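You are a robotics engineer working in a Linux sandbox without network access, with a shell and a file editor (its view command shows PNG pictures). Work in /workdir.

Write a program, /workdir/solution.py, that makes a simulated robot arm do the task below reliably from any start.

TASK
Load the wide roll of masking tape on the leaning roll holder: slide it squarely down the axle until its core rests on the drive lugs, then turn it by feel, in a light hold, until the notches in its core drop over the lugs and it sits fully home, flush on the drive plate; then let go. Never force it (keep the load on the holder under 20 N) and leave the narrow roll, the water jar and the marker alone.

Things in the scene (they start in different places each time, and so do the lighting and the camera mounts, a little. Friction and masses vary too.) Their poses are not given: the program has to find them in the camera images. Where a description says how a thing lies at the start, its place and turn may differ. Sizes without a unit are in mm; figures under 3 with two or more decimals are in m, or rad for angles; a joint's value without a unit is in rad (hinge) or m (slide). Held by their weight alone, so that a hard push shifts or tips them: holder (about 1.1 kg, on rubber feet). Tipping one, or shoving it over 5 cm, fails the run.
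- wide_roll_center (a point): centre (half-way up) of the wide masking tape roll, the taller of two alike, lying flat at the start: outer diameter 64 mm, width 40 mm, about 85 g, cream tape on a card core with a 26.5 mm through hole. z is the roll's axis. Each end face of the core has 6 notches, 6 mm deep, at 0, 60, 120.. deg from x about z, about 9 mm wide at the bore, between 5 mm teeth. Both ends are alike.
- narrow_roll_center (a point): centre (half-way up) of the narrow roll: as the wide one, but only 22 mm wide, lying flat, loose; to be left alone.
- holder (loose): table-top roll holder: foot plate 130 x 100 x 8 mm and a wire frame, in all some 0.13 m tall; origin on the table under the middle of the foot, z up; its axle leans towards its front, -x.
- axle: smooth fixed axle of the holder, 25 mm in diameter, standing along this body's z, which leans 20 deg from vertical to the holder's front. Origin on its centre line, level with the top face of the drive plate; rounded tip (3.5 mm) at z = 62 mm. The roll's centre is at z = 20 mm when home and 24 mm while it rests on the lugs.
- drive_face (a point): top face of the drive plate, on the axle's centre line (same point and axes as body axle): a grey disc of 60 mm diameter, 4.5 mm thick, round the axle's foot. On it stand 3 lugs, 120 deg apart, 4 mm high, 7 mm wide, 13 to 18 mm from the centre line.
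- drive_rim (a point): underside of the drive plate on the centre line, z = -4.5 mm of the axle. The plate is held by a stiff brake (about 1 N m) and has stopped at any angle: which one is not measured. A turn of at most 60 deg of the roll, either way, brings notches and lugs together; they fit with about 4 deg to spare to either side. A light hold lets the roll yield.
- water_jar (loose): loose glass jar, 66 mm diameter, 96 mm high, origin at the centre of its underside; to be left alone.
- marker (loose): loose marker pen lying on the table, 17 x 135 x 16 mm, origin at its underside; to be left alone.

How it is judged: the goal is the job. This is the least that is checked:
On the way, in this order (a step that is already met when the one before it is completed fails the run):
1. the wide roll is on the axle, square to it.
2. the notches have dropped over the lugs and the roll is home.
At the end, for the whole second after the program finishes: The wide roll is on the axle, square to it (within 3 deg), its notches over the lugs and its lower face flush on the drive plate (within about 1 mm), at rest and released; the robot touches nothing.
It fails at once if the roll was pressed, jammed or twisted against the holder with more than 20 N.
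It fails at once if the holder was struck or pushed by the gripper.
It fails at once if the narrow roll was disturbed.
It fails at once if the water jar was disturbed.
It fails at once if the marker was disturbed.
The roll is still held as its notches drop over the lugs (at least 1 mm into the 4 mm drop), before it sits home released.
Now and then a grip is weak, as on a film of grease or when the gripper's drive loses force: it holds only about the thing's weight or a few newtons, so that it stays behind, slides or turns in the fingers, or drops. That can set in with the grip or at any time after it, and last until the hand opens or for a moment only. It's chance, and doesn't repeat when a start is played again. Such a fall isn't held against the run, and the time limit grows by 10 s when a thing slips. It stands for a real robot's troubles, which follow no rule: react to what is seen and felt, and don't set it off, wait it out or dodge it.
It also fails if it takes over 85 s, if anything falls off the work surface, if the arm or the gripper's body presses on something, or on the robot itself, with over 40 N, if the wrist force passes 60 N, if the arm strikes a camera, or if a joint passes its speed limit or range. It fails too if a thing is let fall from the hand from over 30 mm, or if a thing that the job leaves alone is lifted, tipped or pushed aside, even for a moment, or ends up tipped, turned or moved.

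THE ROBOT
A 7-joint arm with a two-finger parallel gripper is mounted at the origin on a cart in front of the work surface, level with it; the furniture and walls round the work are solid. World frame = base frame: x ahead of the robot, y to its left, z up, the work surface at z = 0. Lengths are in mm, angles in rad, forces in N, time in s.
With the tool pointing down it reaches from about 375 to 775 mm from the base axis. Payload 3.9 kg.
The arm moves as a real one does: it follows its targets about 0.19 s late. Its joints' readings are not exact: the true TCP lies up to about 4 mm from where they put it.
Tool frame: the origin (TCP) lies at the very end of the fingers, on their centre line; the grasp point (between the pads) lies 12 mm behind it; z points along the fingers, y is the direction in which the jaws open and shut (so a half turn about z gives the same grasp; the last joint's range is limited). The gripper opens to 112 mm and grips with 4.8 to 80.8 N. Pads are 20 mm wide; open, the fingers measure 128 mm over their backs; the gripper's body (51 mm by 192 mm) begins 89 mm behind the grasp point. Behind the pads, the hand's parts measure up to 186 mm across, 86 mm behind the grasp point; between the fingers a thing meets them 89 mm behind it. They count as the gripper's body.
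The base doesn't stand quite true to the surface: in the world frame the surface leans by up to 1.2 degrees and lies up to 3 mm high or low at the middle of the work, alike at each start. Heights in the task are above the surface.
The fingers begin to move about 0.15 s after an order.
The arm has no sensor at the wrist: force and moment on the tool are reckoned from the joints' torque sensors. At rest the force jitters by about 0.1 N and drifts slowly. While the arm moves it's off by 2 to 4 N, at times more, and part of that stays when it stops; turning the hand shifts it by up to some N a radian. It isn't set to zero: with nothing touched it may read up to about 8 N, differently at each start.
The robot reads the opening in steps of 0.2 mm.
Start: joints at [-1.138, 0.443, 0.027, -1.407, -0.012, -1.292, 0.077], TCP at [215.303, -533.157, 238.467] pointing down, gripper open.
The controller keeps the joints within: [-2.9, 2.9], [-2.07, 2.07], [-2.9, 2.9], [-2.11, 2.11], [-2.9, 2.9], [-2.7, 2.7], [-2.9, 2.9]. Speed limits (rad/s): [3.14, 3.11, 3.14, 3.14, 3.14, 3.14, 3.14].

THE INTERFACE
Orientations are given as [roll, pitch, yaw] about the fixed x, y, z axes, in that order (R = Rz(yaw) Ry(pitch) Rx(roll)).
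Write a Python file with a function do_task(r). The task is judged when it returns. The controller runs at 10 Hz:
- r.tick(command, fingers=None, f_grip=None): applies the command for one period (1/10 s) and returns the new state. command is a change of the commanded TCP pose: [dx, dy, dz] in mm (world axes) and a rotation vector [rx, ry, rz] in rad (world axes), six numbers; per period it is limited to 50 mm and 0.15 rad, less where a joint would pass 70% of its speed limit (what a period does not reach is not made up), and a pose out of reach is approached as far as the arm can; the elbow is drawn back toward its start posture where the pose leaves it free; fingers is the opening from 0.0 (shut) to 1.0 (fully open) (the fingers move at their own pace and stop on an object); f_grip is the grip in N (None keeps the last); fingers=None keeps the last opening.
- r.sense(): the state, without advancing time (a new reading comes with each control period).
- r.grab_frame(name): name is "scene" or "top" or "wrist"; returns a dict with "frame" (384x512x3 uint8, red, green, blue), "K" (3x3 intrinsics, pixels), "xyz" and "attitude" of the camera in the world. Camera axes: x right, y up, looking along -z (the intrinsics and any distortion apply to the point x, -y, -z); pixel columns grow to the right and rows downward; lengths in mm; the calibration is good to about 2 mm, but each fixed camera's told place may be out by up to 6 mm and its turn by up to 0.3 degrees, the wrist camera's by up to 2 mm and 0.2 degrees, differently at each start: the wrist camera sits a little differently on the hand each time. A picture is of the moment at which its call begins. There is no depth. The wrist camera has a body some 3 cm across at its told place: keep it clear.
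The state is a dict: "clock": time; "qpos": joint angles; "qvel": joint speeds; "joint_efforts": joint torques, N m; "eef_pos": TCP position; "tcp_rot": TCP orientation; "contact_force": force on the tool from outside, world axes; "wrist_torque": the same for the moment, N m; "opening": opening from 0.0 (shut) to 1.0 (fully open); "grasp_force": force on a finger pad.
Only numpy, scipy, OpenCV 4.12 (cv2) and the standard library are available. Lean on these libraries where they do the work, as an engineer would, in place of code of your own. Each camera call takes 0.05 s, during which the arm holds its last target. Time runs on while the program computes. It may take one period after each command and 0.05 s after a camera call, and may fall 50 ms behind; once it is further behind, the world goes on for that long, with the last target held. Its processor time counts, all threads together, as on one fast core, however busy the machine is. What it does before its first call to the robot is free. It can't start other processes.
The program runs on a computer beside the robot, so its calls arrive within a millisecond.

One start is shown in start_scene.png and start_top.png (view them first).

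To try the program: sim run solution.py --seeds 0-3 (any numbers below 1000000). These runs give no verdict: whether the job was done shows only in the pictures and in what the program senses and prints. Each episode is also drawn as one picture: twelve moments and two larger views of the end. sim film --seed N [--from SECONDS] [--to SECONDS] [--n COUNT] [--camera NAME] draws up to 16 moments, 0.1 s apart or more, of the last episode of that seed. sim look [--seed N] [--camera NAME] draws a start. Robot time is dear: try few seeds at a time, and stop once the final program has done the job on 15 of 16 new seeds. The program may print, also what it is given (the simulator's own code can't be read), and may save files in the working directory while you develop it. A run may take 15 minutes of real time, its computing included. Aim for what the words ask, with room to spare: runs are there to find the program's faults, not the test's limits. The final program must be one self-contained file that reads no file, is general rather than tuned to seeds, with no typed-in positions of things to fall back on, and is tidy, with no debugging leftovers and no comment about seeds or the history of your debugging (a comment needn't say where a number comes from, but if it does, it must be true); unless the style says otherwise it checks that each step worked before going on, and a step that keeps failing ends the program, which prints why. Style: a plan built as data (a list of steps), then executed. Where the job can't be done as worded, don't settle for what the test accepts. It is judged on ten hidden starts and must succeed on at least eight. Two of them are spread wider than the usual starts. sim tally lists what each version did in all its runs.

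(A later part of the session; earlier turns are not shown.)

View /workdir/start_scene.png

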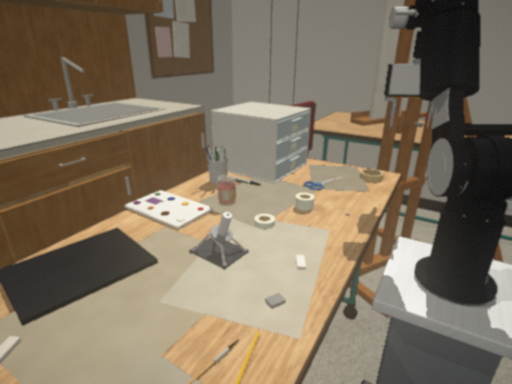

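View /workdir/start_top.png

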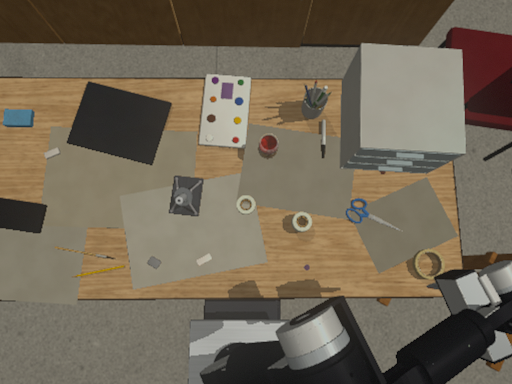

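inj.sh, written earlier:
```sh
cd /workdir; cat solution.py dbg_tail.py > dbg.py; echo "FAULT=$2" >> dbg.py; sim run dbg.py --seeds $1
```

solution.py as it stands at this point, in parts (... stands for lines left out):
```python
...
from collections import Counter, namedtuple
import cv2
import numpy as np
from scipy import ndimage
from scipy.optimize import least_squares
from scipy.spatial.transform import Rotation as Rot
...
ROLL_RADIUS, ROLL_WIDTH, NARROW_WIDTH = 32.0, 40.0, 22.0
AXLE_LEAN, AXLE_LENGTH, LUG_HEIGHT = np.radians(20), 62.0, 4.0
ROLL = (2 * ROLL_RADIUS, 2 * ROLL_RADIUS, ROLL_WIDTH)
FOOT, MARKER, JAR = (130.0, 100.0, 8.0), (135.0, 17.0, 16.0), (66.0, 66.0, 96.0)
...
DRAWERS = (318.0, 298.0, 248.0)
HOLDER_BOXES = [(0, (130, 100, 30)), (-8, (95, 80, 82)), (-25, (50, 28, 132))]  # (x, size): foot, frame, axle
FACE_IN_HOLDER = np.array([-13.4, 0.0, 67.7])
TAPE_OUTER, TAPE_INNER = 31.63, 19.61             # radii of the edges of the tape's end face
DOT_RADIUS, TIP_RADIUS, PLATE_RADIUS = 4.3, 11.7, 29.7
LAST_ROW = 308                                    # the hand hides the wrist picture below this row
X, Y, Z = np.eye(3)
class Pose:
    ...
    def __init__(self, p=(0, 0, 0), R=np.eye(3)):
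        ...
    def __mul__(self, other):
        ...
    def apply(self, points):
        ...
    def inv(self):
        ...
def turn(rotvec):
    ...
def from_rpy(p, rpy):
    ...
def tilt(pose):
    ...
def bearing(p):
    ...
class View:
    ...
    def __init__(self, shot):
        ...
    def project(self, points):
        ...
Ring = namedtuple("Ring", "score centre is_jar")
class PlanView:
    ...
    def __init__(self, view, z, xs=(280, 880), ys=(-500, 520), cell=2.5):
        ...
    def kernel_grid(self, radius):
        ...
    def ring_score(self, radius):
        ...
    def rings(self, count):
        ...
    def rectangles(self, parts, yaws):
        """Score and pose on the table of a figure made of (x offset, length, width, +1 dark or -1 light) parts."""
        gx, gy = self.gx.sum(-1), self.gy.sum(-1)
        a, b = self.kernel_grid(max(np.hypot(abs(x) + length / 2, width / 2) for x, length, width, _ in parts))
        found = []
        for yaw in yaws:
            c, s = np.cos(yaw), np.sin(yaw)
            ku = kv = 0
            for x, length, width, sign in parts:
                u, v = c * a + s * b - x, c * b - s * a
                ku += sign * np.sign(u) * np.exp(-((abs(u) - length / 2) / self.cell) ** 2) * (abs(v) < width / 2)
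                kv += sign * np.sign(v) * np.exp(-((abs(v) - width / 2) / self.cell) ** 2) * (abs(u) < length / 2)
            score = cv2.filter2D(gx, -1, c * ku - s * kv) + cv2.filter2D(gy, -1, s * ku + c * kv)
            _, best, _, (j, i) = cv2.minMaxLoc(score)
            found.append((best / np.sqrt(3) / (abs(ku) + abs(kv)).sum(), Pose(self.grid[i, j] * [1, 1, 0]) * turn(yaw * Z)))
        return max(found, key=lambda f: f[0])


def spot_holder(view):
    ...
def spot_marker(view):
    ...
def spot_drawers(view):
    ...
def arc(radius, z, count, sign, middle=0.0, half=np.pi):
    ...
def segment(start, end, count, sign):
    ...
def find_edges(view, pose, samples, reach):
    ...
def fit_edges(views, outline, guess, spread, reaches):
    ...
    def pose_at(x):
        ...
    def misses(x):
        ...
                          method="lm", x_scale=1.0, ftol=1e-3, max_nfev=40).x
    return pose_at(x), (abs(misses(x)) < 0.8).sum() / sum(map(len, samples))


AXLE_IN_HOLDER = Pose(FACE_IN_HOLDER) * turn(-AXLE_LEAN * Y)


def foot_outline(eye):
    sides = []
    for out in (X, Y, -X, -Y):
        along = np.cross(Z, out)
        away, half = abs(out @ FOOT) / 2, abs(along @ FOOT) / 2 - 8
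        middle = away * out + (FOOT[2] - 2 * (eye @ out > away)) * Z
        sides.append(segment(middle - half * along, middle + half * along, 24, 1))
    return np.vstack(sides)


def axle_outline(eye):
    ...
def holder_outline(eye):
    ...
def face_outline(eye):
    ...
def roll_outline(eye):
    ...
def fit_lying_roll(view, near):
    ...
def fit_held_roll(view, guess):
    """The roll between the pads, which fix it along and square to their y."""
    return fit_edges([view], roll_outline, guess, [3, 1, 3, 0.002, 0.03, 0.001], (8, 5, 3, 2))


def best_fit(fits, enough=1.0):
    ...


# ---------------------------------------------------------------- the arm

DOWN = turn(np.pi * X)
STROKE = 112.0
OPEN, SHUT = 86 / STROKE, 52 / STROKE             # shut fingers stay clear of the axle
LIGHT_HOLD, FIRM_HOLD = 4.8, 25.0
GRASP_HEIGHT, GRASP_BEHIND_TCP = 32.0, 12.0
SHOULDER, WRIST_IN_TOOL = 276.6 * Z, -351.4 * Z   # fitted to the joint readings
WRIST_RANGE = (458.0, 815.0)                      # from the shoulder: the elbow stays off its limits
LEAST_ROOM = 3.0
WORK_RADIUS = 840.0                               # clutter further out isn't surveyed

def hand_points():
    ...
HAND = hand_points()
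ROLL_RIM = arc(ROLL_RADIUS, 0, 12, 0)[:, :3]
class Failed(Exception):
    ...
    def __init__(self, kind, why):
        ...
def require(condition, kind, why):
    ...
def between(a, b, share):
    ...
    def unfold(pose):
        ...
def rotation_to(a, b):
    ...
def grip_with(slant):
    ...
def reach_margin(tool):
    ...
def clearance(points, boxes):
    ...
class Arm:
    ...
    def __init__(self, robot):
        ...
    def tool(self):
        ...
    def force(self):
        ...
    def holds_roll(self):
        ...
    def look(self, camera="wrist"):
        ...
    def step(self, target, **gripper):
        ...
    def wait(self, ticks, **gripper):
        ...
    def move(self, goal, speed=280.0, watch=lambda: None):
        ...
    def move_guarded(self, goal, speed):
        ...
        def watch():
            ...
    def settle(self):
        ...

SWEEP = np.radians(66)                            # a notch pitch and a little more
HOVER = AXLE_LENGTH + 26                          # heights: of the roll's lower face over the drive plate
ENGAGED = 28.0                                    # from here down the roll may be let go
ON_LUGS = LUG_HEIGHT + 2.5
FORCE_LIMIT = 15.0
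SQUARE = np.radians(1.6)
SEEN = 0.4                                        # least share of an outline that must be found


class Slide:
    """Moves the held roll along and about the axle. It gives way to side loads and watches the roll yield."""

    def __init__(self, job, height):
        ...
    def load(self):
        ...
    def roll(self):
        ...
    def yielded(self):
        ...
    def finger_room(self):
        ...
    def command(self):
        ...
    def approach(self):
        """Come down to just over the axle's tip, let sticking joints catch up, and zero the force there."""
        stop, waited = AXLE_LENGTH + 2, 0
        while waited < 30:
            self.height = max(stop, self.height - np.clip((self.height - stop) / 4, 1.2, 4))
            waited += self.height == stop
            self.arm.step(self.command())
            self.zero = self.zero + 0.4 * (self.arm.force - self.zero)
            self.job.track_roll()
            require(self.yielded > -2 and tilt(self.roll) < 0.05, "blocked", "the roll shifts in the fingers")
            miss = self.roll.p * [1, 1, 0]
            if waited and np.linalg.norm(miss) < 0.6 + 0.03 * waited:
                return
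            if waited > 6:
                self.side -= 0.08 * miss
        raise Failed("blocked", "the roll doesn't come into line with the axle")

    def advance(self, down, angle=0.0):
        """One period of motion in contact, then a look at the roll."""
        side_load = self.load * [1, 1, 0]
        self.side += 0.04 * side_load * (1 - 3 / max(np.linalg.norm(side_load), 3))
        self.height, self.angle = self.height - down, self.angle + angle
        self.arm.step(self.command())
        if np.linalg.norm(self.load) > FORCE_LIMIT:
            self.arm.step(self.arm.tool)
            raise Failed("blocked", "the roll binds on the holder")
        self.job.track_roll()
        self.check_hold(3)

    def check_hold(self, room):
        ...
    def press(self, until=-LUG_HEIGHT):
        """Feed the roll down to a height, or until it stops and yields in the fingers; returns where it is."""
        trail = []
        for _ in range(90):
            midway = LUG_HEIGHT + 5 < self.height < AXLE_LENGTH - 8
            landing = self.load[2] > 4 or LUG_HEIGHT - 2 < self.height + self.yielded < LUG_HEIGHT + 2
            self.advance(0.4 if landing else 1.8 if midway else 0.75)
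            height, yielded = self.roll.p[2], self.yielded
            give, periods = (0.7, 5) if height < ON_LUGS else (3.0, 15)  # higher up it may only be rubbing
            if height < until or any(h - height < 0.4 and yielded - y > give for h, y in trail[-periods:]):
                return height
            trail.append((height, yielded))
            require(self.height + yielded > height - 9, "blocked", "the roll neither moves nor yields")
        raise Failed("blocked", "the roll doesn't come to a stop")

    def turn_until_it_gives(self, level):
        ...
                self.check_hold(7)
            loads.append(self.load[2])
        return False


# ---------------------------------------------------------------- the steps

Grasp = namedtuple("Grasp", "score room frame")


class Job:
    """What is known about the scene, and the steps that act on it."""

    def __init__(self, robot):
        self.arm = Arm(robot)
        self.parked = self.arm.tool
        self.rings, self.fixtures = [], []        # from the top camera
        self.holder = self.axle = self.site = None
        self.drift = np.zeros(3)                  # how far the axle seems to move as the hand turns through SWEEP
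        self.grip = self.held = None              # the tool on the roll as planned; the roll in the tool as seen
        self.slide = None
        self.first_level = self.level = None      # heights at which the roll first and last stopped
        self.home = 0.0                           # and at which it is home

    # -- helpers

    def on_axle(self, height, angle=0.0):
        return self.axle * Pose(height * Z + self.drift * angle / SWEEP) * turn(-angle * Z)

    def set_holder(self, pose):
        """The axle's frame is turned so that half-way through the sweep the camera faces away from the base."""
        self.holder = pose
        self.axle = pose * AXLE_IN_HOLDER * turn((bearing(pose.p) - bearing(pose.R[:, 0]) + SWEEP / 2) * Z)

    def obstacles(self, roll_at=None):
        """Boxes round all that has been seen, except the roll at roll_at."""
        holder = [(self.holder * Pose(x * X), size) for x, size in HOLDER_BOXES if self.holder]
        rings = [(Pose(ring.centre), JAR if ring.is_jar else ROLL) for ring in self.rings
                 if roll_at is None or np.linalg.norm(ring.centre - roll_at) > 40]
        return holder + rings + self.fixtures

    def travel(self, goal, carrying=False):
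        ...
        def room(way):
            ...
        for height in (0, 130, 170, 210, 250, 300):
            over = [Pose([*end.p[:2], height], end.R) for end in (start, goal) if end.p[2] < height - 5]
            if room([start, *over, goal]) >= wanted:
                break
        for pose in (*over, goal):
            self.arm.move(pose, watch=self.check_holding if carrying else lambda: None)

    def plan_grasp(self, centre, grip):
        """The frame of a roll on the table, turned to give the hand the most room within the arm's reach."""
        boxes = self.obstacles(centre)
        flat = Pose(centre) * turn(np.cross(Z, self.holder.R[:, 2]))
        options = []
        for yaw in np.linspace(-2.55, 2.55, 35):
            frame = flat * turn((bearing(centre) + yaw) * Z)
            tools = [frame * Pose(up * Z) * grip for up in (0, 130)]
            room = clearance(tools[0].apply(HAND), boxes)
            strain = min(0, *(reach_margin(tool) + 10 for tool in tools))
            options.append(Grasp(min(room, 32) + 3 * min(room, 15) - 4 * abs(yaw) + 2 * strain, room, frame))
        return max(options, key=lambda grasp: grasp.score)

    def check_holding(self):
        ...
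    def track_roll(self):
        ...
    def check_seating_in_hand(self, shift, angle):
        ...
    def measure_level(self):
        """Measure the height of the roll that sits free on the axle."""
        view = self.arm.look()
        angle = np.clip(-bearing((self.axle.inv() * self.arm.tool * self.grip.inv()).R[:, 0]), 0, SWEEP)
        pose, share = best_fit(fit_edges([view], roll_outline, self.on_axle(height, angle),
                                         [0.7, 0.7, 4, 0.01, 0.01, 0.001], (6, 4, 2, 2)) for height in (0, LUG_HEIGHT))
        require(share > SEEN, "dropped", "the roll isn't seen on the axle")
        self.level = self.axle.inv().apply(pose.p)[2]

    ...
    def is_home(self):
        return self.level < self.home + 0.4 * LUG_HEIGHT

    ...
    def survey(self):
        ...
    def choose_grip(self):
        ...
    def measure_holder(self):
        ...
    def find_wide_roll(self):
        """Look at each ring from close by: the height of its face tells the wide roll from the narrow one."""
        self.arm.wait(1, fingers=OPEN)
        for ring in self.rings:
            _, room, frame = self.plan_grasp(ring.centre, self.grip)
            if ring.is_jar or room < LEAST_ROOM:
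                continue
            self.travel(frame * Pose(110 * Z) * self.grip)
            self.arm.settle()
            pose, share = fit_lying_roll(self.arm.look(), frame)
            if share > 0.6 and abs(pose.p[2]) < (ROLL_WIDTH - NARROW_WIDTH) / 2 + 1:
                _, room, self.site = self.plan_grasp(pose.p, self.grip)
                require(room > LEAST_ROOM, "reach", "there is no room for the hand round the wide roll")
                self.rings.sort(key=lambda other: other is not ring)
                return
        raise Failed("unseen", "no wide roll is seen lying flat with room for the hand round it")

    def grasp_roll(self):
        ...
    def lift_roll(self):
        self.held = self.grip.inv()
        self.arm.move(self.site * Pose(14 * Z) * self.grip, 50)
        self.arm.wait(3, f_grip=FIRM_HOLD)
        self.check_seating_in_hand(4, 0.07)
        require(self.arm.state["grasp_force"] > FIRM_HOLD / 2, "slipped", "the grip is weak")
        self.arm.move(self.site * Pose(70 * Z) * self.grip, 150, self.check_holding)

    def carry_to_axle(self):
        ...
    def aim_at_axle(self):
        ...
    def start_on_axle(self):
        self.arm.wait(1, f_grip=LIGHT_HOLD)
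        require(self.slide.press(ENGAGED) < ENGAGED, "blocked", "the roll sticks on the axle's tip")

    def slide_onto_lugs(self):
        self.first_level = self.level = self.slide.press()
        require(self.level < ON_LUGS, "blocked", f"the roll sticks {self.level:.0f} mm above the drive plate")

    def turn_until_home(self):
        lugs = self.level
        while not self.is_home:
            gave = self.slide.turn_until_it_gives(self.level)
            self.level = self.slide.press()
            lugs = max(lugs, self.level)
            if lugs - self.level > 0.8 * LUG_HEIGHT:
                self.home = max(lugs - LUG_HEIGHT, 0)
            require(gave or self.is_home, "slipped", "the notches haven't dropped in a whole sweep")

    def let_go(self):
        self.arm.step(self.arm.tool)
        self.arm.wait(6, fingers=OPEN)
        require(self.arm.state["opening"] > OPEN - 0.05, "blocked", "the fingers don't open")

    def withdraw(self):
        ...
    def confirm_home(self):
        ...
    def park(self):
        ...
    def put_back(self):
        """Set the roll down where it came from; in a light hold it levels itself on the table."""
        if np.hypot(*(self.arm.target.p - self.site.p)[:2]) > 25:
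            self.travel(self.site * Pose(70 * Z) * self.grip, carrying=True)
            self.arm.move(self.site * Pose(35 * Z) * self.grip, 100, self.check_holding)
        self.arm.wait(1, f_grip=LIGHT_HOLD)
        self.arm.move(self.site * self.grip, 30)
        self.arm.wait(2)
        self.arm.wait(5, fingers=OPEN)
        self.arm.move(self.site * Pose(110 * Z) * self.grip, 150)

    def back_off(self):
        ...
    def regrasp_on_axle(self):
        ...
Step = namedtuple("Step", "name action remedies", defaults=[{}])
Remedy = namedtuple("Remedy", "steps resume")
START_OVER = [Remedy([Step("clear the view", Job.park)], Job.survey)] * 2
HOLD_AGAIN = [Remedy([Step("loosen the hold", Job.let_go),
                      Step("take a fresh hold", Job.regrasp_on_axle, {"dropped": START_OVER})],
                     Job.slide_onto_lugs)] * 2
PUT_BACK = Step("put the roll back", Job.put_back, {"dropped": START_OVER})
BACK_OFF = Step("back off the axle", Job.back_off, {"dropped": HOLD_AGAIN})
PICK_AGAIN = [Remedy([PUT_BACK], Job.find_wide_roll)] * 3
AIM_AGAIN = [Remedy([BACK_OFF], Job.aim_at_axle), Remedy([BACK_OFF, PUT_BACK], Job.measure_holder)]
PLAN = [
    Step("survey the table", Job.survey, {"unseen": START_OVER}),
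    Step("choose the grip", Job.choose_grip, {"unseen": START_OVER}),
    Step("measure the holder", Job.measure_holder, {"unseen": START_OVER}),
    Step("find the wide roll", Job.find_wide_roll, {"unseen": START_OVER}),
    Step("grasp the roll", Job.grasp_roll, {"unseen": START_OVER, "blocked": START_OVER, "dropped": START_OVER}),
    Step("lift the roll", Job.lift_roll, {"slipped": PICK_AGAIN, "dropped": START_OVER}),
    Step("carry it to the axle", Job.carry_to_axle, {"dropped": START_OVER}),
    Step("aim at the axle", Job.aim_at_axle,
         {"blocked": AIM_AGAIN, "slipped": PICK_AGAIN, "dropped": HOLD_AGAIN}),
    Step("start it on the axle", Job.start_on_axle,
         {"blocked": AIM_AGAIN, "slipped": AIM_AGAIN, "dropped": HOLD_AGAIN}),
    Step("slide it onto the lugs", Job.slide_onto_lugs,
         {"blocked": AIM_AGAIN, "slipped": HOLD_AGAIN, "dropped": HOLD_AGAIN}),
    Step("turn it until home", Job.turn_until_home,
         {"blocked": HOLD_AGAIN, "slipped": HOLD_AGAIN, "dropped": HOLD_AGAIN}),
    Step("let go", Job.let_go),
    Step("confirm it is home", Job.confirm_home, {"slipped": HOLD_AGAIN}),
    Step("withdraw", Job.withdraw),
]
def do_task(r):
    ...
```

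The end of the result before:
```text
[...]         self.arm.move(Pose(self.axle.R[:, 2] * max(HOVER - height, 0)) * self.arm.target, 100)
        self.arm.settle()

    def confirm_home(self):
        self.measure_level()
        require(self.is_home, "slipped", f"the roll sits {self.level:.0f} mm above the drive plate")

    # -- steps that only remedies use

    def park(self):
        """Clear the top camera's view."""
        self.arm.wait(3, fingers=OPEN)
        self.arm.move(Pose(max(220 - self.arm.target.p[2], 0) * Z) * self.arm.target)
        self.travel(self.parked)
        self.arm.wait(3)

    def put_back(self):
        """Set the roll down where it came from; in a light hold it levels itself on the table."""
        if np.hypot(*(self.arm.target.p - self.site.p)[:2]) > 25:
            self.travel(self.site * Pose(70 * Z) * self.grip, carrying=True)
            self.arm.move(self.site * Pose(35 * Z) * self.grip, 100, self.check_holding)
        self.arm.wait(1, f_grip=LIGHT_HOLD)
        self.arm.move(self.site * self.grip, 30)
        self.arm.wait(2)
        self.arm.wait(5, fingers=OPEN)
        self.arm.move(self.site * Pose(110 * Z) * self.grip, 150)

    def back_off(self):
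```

```bash
cd /workdir; python3 - <<'E'
s=open('solution.py').read()
def rep(a,b):
    global s
    assert s.count(a)==1,(a,s.count(a)); s=s.replace(a,b)
rep('''            found.append((best / np.sqrt(3) / (abs(ku) + abs(kv)).sum(), Pose(self.grid[i, j] * [1, 1, 0]) * turn(yaw * Z)))
''','''            perfect = np.sqrt(3) * (abs(ku) + abs(kv)).sum()
            found.append((best / perfect, Pose(self.grid[i, j] * [1, 1, 0]) * turn(yaw * Z)))
''')
rep("The roll between the pads, which fix it along and square to their y.","The roll between the pads, where it can only slide along x and z and pivot about y.")
rep("SEEN = 0.4  ","SEEN = 0.45 ")
rep('''    def on_axle(self, height, angle=0.0):
''','''    def on_axle(self, height, angle=0.0):
        """The frame of a roll on the axle, turned clockwise from the start of the sweep."""
''')
rep('''def foot_outline(eye):
''','''def foot_outline(eye):
    """An outline is a thing's edge samples in its own frame, as seen from the point eye in that frame."""
''')
open('solution.py','w').write(s)
E
sim run solution.py --seeds 100-103; sim run solution.py --seeds 104-107
```

```text
seed 100: ran (34.31 s, 0.96 s of it while the program computed)
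  peaks (forces smoothed over 0.04 s; joint_speed as a share of its limit): {'wrist_N': 8.76, 'joint_speed': 0.3}
  printed:
    The wide roll is home after a turn of 0 deg: it first stopped -0.9 mm from the drive plate and now sits at -1.0 mm.
seed 101: ran (37.91 s, 0.96 s of it while the program computed)
  peaks (forces smoothed over 0.04 s; joint_speed as a share of its limit): {'wrist_N': 7.91, 'joint_speed': 0.28}
  printed:
    The wide roll is home after a turn of 36 deg: it first stopped +3.9 mm from the drive plate and now sits at +0.0 mm.
seed 102: ran (66.26 s, 0.91 s of it while the program computed)
  peaks (forces smoothed over 0.04 s; joint_speed as a share of its limit): {'wrist_N': 7.86, 'joint_speed': 0.4}
  printed:
    'lift the roll' failed: the roll has moved 13 mm and 0 deg in the fingers. Trying again.
    'lift the roll' failed: the roll has moved 7 mm and 1 deg in the fingers. Trying again.
    The wide roll is home after a turn of 52 deg: it first stopped +3.4 mm from the drive plate and now sits at -0.1 mm.
seed 103: ran (39.84 s, 0.84 s of it while the program computed)
  peaks (forces smoothed over 0.04 s; joint_speed as a share of its limit): {'wrist_N': 11.5, 'joint_speed': 0.23}
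  printed:
    The wide roll is home after a turn of 39 deg: it first stopped +3.4 mm from the drive plate and now sits at -0.3 mm.
seed 100 drawn, picture: /workdir/pics/film_33_100.png
seed 101 drawn, picture: /workdir/pics/film_33_101.png
seed 102 drawn, picture: /workdir/pics/film_33_102.png
seed 103 drawn, picture: /workdir/pics/film_33_103.png
4 run
seed 104: ran (36.76 s, 0.91 s of it while the program computed)
  peaks (forces smoothed over 0.04 s; joint_speed as a share of its limit): {'wrist_N': 6.63, 'joint_speed': 0.3}
  printed:
    The wide roll is home after a turn of 0 deg: it first stopped -1.0 mm from the drive plate and now sits at -1.1 mm.
seed 105: ran (35.97 s, 0.92 s of it while the program computed)
  peaks (forces smoothed over 0.04 s; joint_speed as a share of its limit): {'wrist_N': 7.48, 'joint_speed': 0.29}
  printed:
    The wide roll is home after a turn of 12 deg: it first stopped +3.0 mm from the drive plate and now sits at -0.7 mm.
seed 106: ran (37.63 s, 0.78 s of it while the program computed)
  peaks (forces smoothed over 0.04 s; joint_speed as a share of its limit): {'wrist_N': 10.15, 'joint_speed': 0.27}
  printed:
    The wide roll is home after a turn of 34 deg: it first stopped +3.9 mm from the drive plate and now sits at -0.3 mm.
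seed 107: ran (37.62 s, 0.87 s of it while the program computed)
  peaks (forces smoothed over 0.04 s; joint_speed as a share of its limit): {'wrist_N': 11.03, 'joint_speed': 0.23}
  printed:
    The wide roll is home after a turn of 36 deg: it first stopped +4.0 mm from the drive plate and now sits at -0.7 mm.
seed 104 drawn, picture: /workdir/pics/film_37_104.png
seed 105 drawn, picture: /workdir/pics/film_37_105.png
seed 106 drawn, picture: /workdir/pics/film_37_106.png
seed 107 drawn, picture: /workdir/pics/film_37_107.png
4 run
```

```bash
cd /workdir; sim film --seed 102 --from 14 --to 32 --n 16 --camera wrist; cp $(ls -t pics/*.png | head -1) g.png; sim tally | tail -3
```

View /workdir/g.png

View /workdir/pics/film_33_102.png

```text
picture: /workdir/pics/part_1_102.png
version 13, dbg.py: 1 runs, on seeds 7; peak wrist force 7 N, highest fall 0 mm, largest shift of a thing to be left alone 0 mm
version 14, dbg.py: 1 runs, on seeds 9; peak wrist force 8 N, highest fall 0 mm, largest shift of a thing to be left alone 0 mm
version 15, solution.py as it stands: 8 runs, on seeds 100-107; peak wrist force 12 N, highest fall 0 mm, largest shift of a thing to be left alone 0 mm
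```

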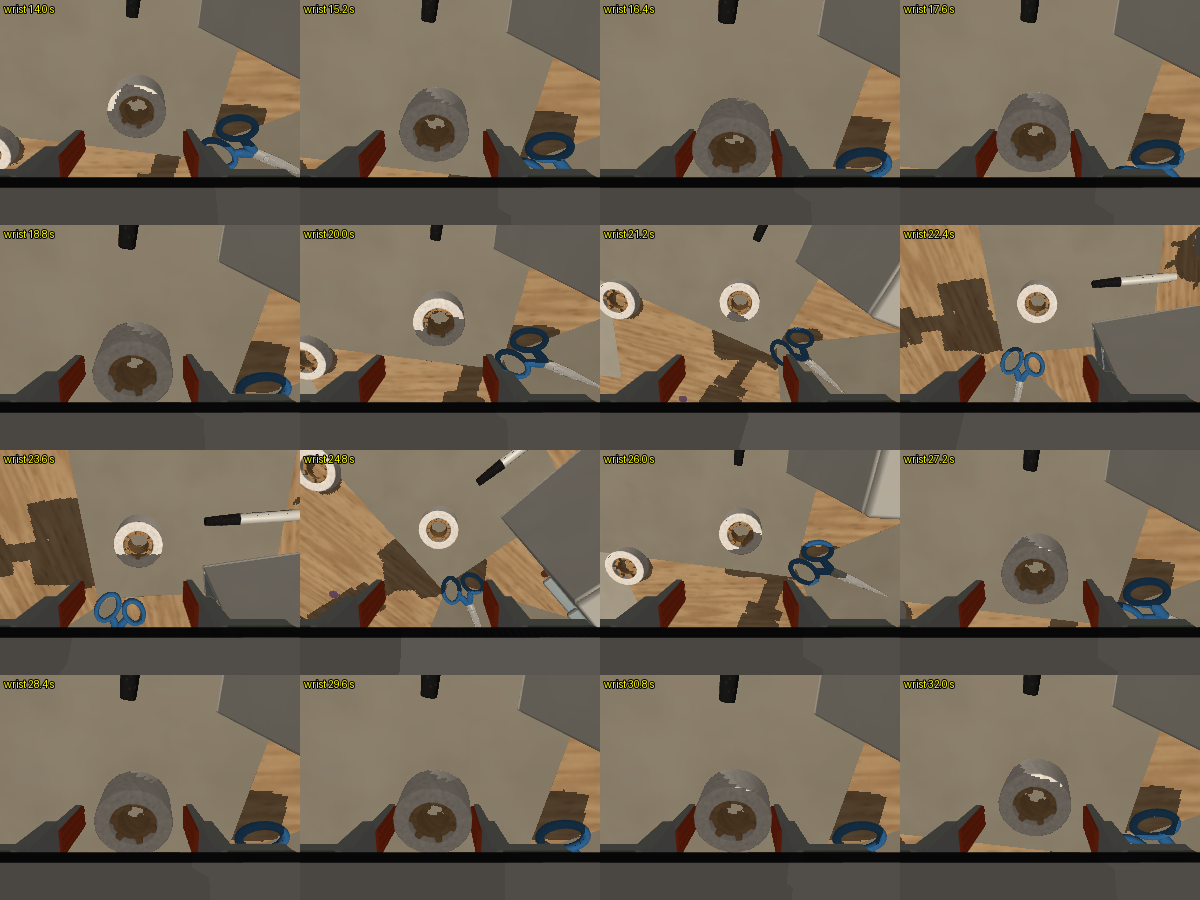

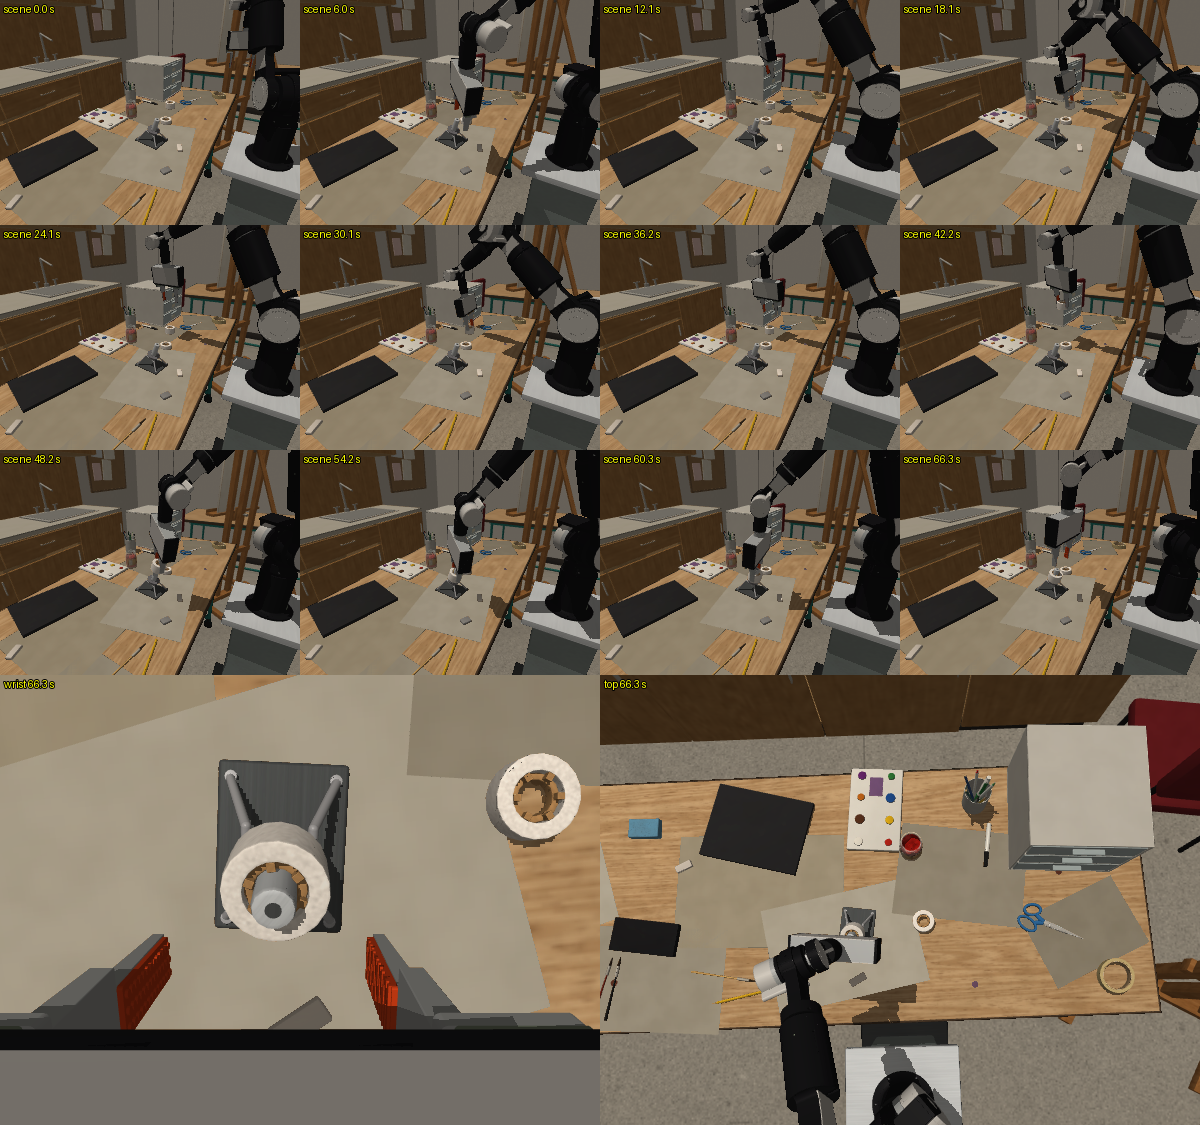

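```bash
cd /workdir; python3 - <<'E'
s=open('solution.py').read()
def rep(a,b):
    global s
    assert s.count(a)==1,(a,s.count(a)); s=s.replace(a,b)
rep('''    def plan_grasp(self, centre, grip):
        """The frame of a roll on the table, turned to give the hand the most room within the arm's reach."""''','''    def plan_grasp(self, centre, grip, near_yaw=0.0):
        """The frame of a roll on the table, turned from near_yaw as far as gives the hand room within its reach."""''')
rep("options.append(Grasp(min(room, 32) + 3 * min(room, 15) - 4 * abs(yaw) + 2 * strain, room, frame))","score = min(room, 32) + 3 * min(room, 15) - 4 * abs(yaw - near_yaw) + 2 * strain\n            options.append(Grasp(score, room, yaw, frame))")
rep('"score room frame"','"score room yaw frame"')
rep("_, room, frame = self.plan_grasp(ring.centre, self.grip)","_, room, yaw, frame = self.plan_grasp(ring.centre, self.grip, self.site_yaw)")
rep("_, room, self.site = self.plan_grasp(pose.p, self.grip)","_, room, self.site_yaw, self.site = self.plan_grasp(pose.p, self.grip, yaw)")
rep("self.rings.sort(key=lambda other: other is not ring)","others = [other for other in self.rings if other is not ring]\n                self.rings = [ring._replace(centre=pose.p), *others]")
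rep("        self.holder = self.axle = self.site = None\n","        self.holder = self.axle = None\n        self.site, self.site_yaw = None, 0.0      # the wide roll's frame on the table, and its turn for the grasp\n")
rep("np.linalg.norm(ring.centre - roll_at) > 40","np.linalg.norm(ring.centre - roll_at) > 40")
open('solution.py','w').write(s)
E
bash inj.sh 102 None; python3 - <<'E'
import pickle,glob,os
for f in ('/workdir/data/c_302092.pkl',max(glob.glob('/workdir/data/c_*'),key=os.path.getmtime)):
    L=pickle.load(open(f,'rb'))['log']; i=next(k for k,s in enumerate(L) if s['opening']<.7)
    for s in L[i-1:i+13]: print('%.1f op %.1f g %.1f z %.1f Fz %.1f'%(s['clock'],s['opening']*112,s['grasp_force'],s['eef_pos'][2],s['contact_force'][2]))
    print()
E
```

```text
seed 102: stopped at 0.00 s: the program stopped with an error, or used up its computing time (0.0 s)
  peaks (forces smoothed over 0.04 s; joint_speed as a share of its limit): {'wrist_N': 0.0, 'joint_speed': 0.0}
  printed:
    Traceback (most recent call last):
      File "/workdir/dbg.py", line 886, in <module>
        _steps(PLAN)
        ~~~~~~^^^^^^
      File "/workdir/dbg.py", line 885, in _steps
        s.remedies[k]=rm._replace(resume=_wrap(rm.resume)); _steps(rm.steps)
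                      ^^^^^^^^^^^
    AttributeError: 'list' object has no attribute '_replace'
1 run
15.1 op 83.3 g 0.0 z 18.3 Fz -0.3
15.2 op 72.5 g 0.0 z 18.0 Fz -0.3
15.3 op 64.2 g 4.8 z 17.8 Fz 3.5
15.4 op 64.2 g 4.8 z 17.7 Fz 6.6
15.5 op 63.9 g 4.8 z 17.4 Fz 0.2
15.6 op 63.9 g 4.8 z 17.3 Fz 0.2
15.7 op 63.9 g 4.8 z 18.2 Fz -1.3
15.8 op 63.9 g 4.8 z 21.8 Fz -1.3
15.9 op 63.9 g 4.8 z 25.9 Fz -1.0
16.0 op 63.5 g 25.0 z 29.0 Fz -2.2
16.1 op 63.5 g 25.0 z 31.1 Fz -2.0
16.2 op 63.5 g 25.0 z 31.9 Fz -2.6
16.3 op 63.7 g 4.8 z 32.3 Fz -1.8
16.4 op 63.7 g 4.8 z 32.4 Fz -1.6

15.1 op 83.3 g 0.0 z 18.3 Fz -0.3
15.2 op 72.5 g 0.0 z 18.0 Fz -0.3
15.3 op 64.2 g 4.8 z 17.8 Fz 3.5
15.4 op 64.2 g 4.8 z 17.7 Fz 6.6
15.5 op 63.9 g 4.8 z 17.4 Fz 0.2
15.6 op 63.9 g 4.8 z 17.3 Fz 0.2
15.7 op 63.9 g 4.8 z 18.2 Fz -1.3
15.8 op 63.9 g 4.8 z 21.8 Fz -1.3
15.9 op 63.9 g 4.8 z 25.9 Fz -1.0
16.0 op 63.5 g 25.0 z 29.0 Fz -2.2
16.1 op 63.5 g 25.0 z 31.1 Fz -2.0
16.2 op 63.5 g 25.0 z 31.9 Fz -2.6
16.3 op 63.7 g 4.8 z 32.3 Fz -1.8
16.4 op 63.7 g 4.8 z 32.4 Fz -1.6
```

```bash
cd /workdir; python3 - <<'E'
s=open('dbg_tail.py').read()
s=s.replace("""            s.remedies[k]=rm._replace(resume=_wrap(rm.resume)); _steps(rm.steps)""","""            for n,m in enumerate(rm): rm[n]=m._replace(resume=_wrap(m.resume)); _steps(m.steps)""")
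open('dbg_tail.py','w').write(s)
E
cat solution.py dbg_tail.py > dbg.py; python3 dbg.py && bash inj.sh 102 None
```

```text
seed 102: ran (39.69 s, 0.89 s of it while the program computed)
  peaks (forces smoothed over 0.04 s; joint_speed as a share of its limit): {'wrist_N': 8.03, 'joint_speed': 0.4}
  printed:
    The wide roll is home after a turn of 35 deg: it first stopped +3.8 mm from the drive plate and now sits at -0.7 mm.
    survey 0.0 | choose_gr 0.0 | measure_h 7.3 q0.72-0.90 | find_wide 10.4 q0.97-0.97 | grasp_rol 13.7 q0.88-0.88 | lift_roll 15.2 q0.74-0.74 | carry_to_ 18.6 | aim_at_ax 22.2 q0.77-0.81 | start_on_ 26.8 q0.76-0.82 | slide_ont 30.1 q0.71-0.81 | turn_unti 35.8 q0.71-0.78 | let_go 36.6 | confirm_h 36.6 q0.71-0.72 | withdraw 38.3
    press 27.9@0(F1.0 y0.1) 3.8@0(F5.8 y0.9) 3.6@9(F6.7 y2.7) -0.4@35(F7.3 y4.5)
    334376 holder [483.24 124.91  -2.48] [-0.14 -0.64] drift [ 0.59  0.2  -0.27] slant 12 site (array([ 566.65, -264.86,   -5.46]), np.float64(1.8), 29) q4 -2.04
seed 102 drawn, picture: /workdir/pics/film_39_102.png
1 run
```

```bash
cd /workdir; for s in 200-203 204-207; do sim run solution.py --seeds $s | grep -v "drawn\|printed"; done
```

```text
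seed 200: ran (52.0 s, 0.9 s of it while the program computed)
  peaks (forces smoothed over 0.04 s; joint_speed as a share of its limit): {'wrist_N': 8.49, 'joint_speed': 0.27}
    'lift the roll' failed: the roll has moved 13 mm and 0 deg in the fingers. Trying again.
    'lift the roll' failed: the roll has moved 5 mm and 1 deg in the fingers. Trying again.
    The wide roll is home after a turn of 19 deg: it first stopped +3.4 mm from the drive plate and now sits at -0.5 mm.
seed 201: ran (37.6 s, 0.9 s of it while the program computed)
  peaks (forces smoothed over 0.04 s; joint_speed as a share of its limit): {'wrist_N': 7.85, 'joint_speed': 0.25}
    The wide roll is home after a turn of 13 deg: it first stopped +3.4 mm from the drive plate and now sits at -0.3 mm.
seed 202: ran (39.93 s, 0.93 s of it while the program computed)
  peaks (forces smoothed over 0.04 s; joint_speed as a share of its limit): {'wrist_N': 8.49, 'joint_speed': 0.28}
    The wide roll is home after a turn of 41 deg: it first stopped +3.4 mm from the drive plate and now sits at -0.6 mm.
seed 203: ran (31.26 s, 0.86 s of it while the program computed)
  peaks (forces smoothed over 0.04 s; joint_speed as a share of its limit): {'wrist_N': 8.43, 'joint_speed': 0.29}
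    The wide roll is home after a turn of 0 deg: it first stopped -0.0 mm from the drive plate and now sits at -0.3 mm.
4 run
seed 204: ran (35.46 s, 0.96 s of it while the program computed)
  peaks (forces smoothed over 0.04 s; joint_speed as a share of its limit): {'wrist_N': 8.28, 'joint_speed': 0.28}
    The wide roll is home after a turn of 30 deg: it first stopped +3.9 mm from the drive plate and now sits at -0.3 mm.
seed 205: ran (40.63 s, 0.92 s of it while the program computed)
  peaks (forces smoothed over 0.04 s; joint_speed as a share of its limit): {'wrist_N': 7.98, 'joint_speed': 0.28}
    The wide roll is home after a turn of 44 deg: it first stopped +3.8 mm from the drive plate and now sits at +0.0 mm.
seed 206: ran (43.06 s, 0.86 s of it while the program computed)
  peaks (forces smoothed over 0.04 s; joint_speed as a share of its limit): {'wrist_N': 8.09, 'joint_speed': 0.25}
    The wide roll is home after a turn of 54 deg: it first stopped +2.5 mm from the drive plate and now sits at -1.8 mm.
seed 207: ran (33.67 s, 0.97 s of it while the program computed)
  peaks (forces smoothed over 0.04 s; joint_speed as a share of its limit): {'wrist_N': 7.21, 'joint_speed': 0.45}
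    The wide roll is home after a turn of 0 deg: it first stopped +0.2 mm from the drive plate and now sits at +0.1 mm.
4 run
```

```bash
cd /workdir; sim film --seed 200 --from 20.6 --to 23.6 --n 16 --camera wrist; cp $(ls -t pics/*.png | head -1) g.png
```

View /workdir/g.png

```text
picture: /workdir/pics/part_2_200.png
```

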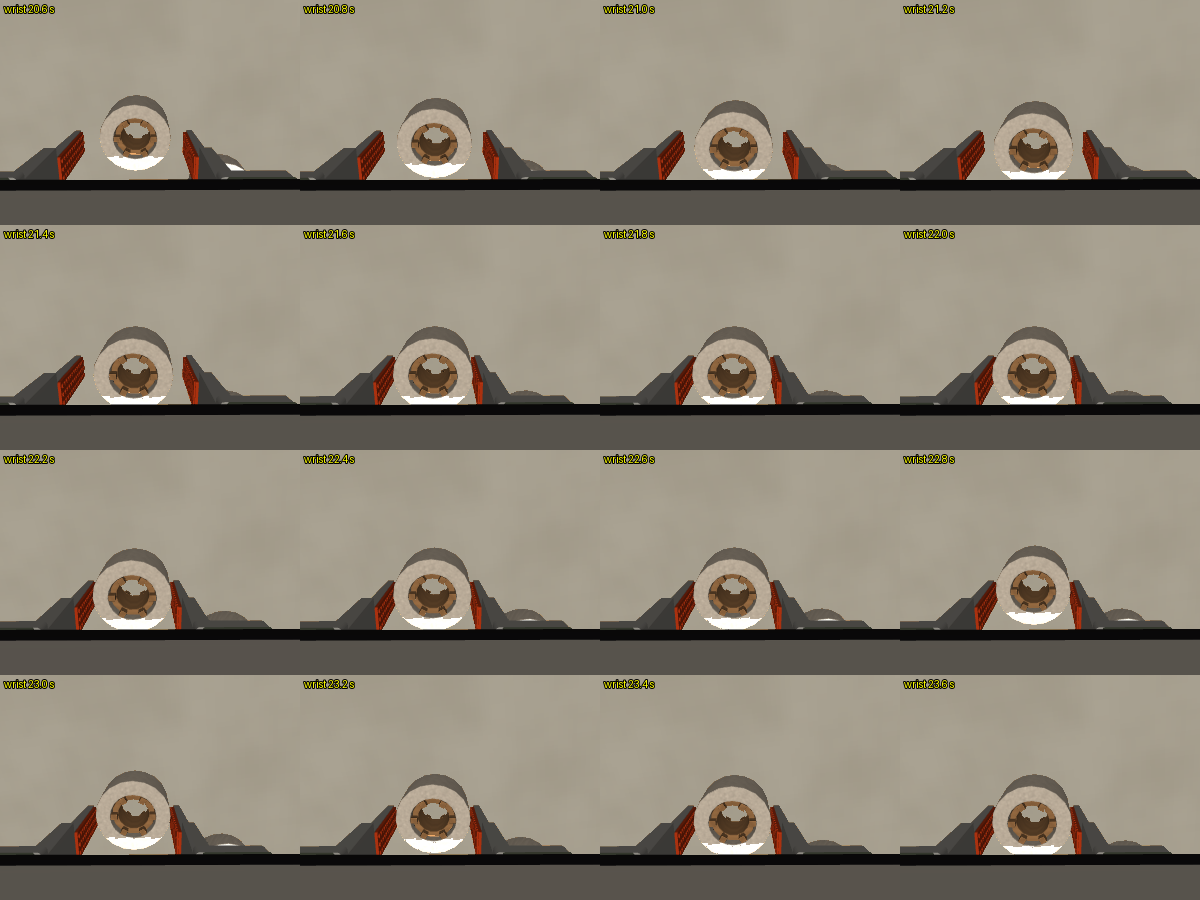

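```bash
cd /workdir; python3 - <<'E'
s=open('solution.py').read()
def rep(a,b):
    global s
    assert s.count(a)==1,(a,s.count(a)); s=s.replace(a,b)
rep("LIGHT_HOLD, FIRM_HOLD = 4.8, 25.0","LIGHT_HOLD, FIRM_HOLD = 4.8, 9.0                  # in either, the roll yields before it overloads the holder")
rep('"grasp_force"] > FIRM_HOLD / 2','"grasp_force"] > 0.7 * FIRM_HOLD')
rep('''"""One period of motion in contact, then a look at the roll."""''','''"""One period of motion, then a look at the roll. The hold is light near the lugs and under any load."""''')
rep('''        self.arm.step(self.command())
        if np.linalg.norm(self.load) > FORCE_LIMIT:''','''        free = self.roll.p[2] > ON_LUGS + 4 and np.linalg.norm(self.load) < 3.5
        self.arm.step(self.command(), f_grip=FIRM_HOLD if free else LIGHT_HOLD)
        if np.linalg.norm(self.load) > FORCE_LIMIT:''')
rep('''            self.arm.step(self.arm.tool)
            raise Failed("blocked", "the roll binds''','''            self.arm.step(self.arm.tool, f_grip=LIGHT_HOLD)
            raise Failed("blocked", "the roll binds''')
rep('''        self.arm.wait(1, f_grip=LIGHT_HOLD)
        require(self.slide.press(ENGAGED)''','''        require(self.slide.press(ENGAGED)''')
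rep("self.height < AXLE_LENGTH - 8","self.height < AXLE_LENGTH - 11")
rep('''        self.home = 0.0                           # and at which it is home
''','''        self.home = 0.0                           # and at which it is home
        self.cocked = 0.0                         # how far its lower face rises above that level at the rim
''')
rep('''        self.level = self.axle.inv().apply(pose.p)[2]
''','''        self.note_stop(self.on_axle(0, angle).inv() * pose)

    def note_stop(self, roll):
        self.level, self.cocked = roll.p[2], ROLL_RADIUS * tilt(roll)
''')
rep("return self.level < self.home + 0.4 * LUG_HEIGHT","return self.level + self.cocked < self.home + 0.45 * LUG_HEIGHT")
rep("; returns where it is.","; returns its frame.")
rep("                return height\n","                return self.roll\n")
rep("self.slide.press(ENGAGED) < ENGAGED","self.slide.press(ENGAGED).p[2] < ENGAGED")
rep("        self.first_level = self.level = self.slide.press()\n","        self.note_stop(self.slide.press())\n        self.first_level = self.level\n")
rep("            self.level = self.slide.press()\n","            self.note_stop(self.slide.press())\n")
s=s.replace("how far its lower face rises above that level at the rim","how far a tilt lifted its rim at the last stop")
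open('solution.py','w').write(s)
s=open('dbg_tail.py').read(); s=s.replace("%(h,np","%(h.p[2],np"); open('dbg_tail.py','w').write(s)
E
awk 'length>120{print FILENAME": "FNR}' solution.py; grep -n "press(" solution.py
bash inj.sh 206 "('start_on_axle',0.8,65,.7)"
cat solution.py dbg_tail.py > dbg.py; cat >> dbg.py <<'E'
_mh=PLAN[3].action
def _bad(j):
    if not _F.get('x'): _F['x']=1; j.axle=j.axle*Pose([2.5,2.5,0])
    _mh(j)
PLAN[3]=PLAN[3]._replace(action=_bad)
E
sim run dbg.py --seeds 10
```

```text
487:    def press(self, until=-LUG_HEIGHT):
720:        require(self.slide.press(ENGAGED).p[2] < ENGAGED, "blocked", "the roll sticks on the axle's tip")
723:        self.note_stop(self.slide.press())
731:            self.note_stop(self.slide.press())
seed 206: ran (44.0 s, 0.85 s of it while the program computed)
  peaks (forces smoothed over 0.04 s; joint_speed as a share of its limit): {'wrist_N': 7.79, 'joint_speed': 0.25}
  printed:
    INJECT ('start_on_axle', 0.8, 65, 0.7) 24.1
    The wide roll is home after a turn of 54 deg: it first stopped +1.9 mm from the drive plate and now sits at -0.8 mm.
    survey 0.0 | choose_gr 0.0 | measure_h 7.2 q0.76-0.91 | find_wide 11.6 q1.00-1.00 | grasp_rol 14.9 q0.81-0.81 | lift_roll 16.4 q0.68-0.68 | carry_to_ 21.1 | aim_at_ax 23.2 q0.70-0.76 | start_on_ 28.1 q0.71-0.79 | slide_ont 32.1 q0.64-0.79 | turn_unti 40.2 q0.62-0.74 | let_go 41.0 | confirm_h 41.0 q0.69-0.69 | withdraw 42.7
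    press 27.3@0(F0.3 y-1.1) 1.9@0(F9.1 y0.6) 1.8@9(F5.1 y3.3) -0.5@54(F7.5 y7.0)
    315278 holder [556.42  96.19  -0.74] [-0.2  -0.55] drift [ 0.16 -0.02 -1.14] slant 3 site (array([ 624.55, -239.39,   -4.44]), np.float64(-1.5), 37) q4 -2.06
seed 206 drawn, picture: /workdir/pics/film_48_206.png
1 run
seed 10: ran (35.69 s, 0.89 s of it while the program computed)
  peaks (forces smoothed over 0.04 s; joint_speed as a share of its limit): {'wrist_N': 8.11, 'joint_speed': 0.22}
  printed:
    The wide roll is home after a turn of 5 deg: it first stopped +3.1 mm from the drive plate and now sits at -0.4 mm.
    survey 0.0 | choose_gr 0.0 | measure_h 7.2 q0.73-0.92 | find_wide 10.2 q0.97-0.97 | grasp_rol 13.6 q0.94-0.94 | lift_roll 15.0 q0.86-0.86 | carry_to_ 18.3 | aim_at_ax 20.9 q0.78-0.82 | start_on_ 25.9 q0.79-0.85 | slide_ont 29.6 q0.69-0.83 | turn_unti 31.9 q0.64-0.72 | let_go 32.6 | confirm_h 32.6 q0.73-0.73 | withdraw 34.4
    press 27.6@0(F2.4 y0.8) 3.1@0(F6.4 y1.8) -0.1@5(F7.6 y4.1)
    317107 holder [517.05  85.36  -2.56] [-0.02 -0.76] drift [ 2.78  1.11 -1.07] slant 9 site (array([ 452.1 , -192.52,   -3.52]), np.float64(-0.2), 33) q4 -2.03
seed 10 drawn, picture: /workdir/pics/film_49_10.png
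1 run
```

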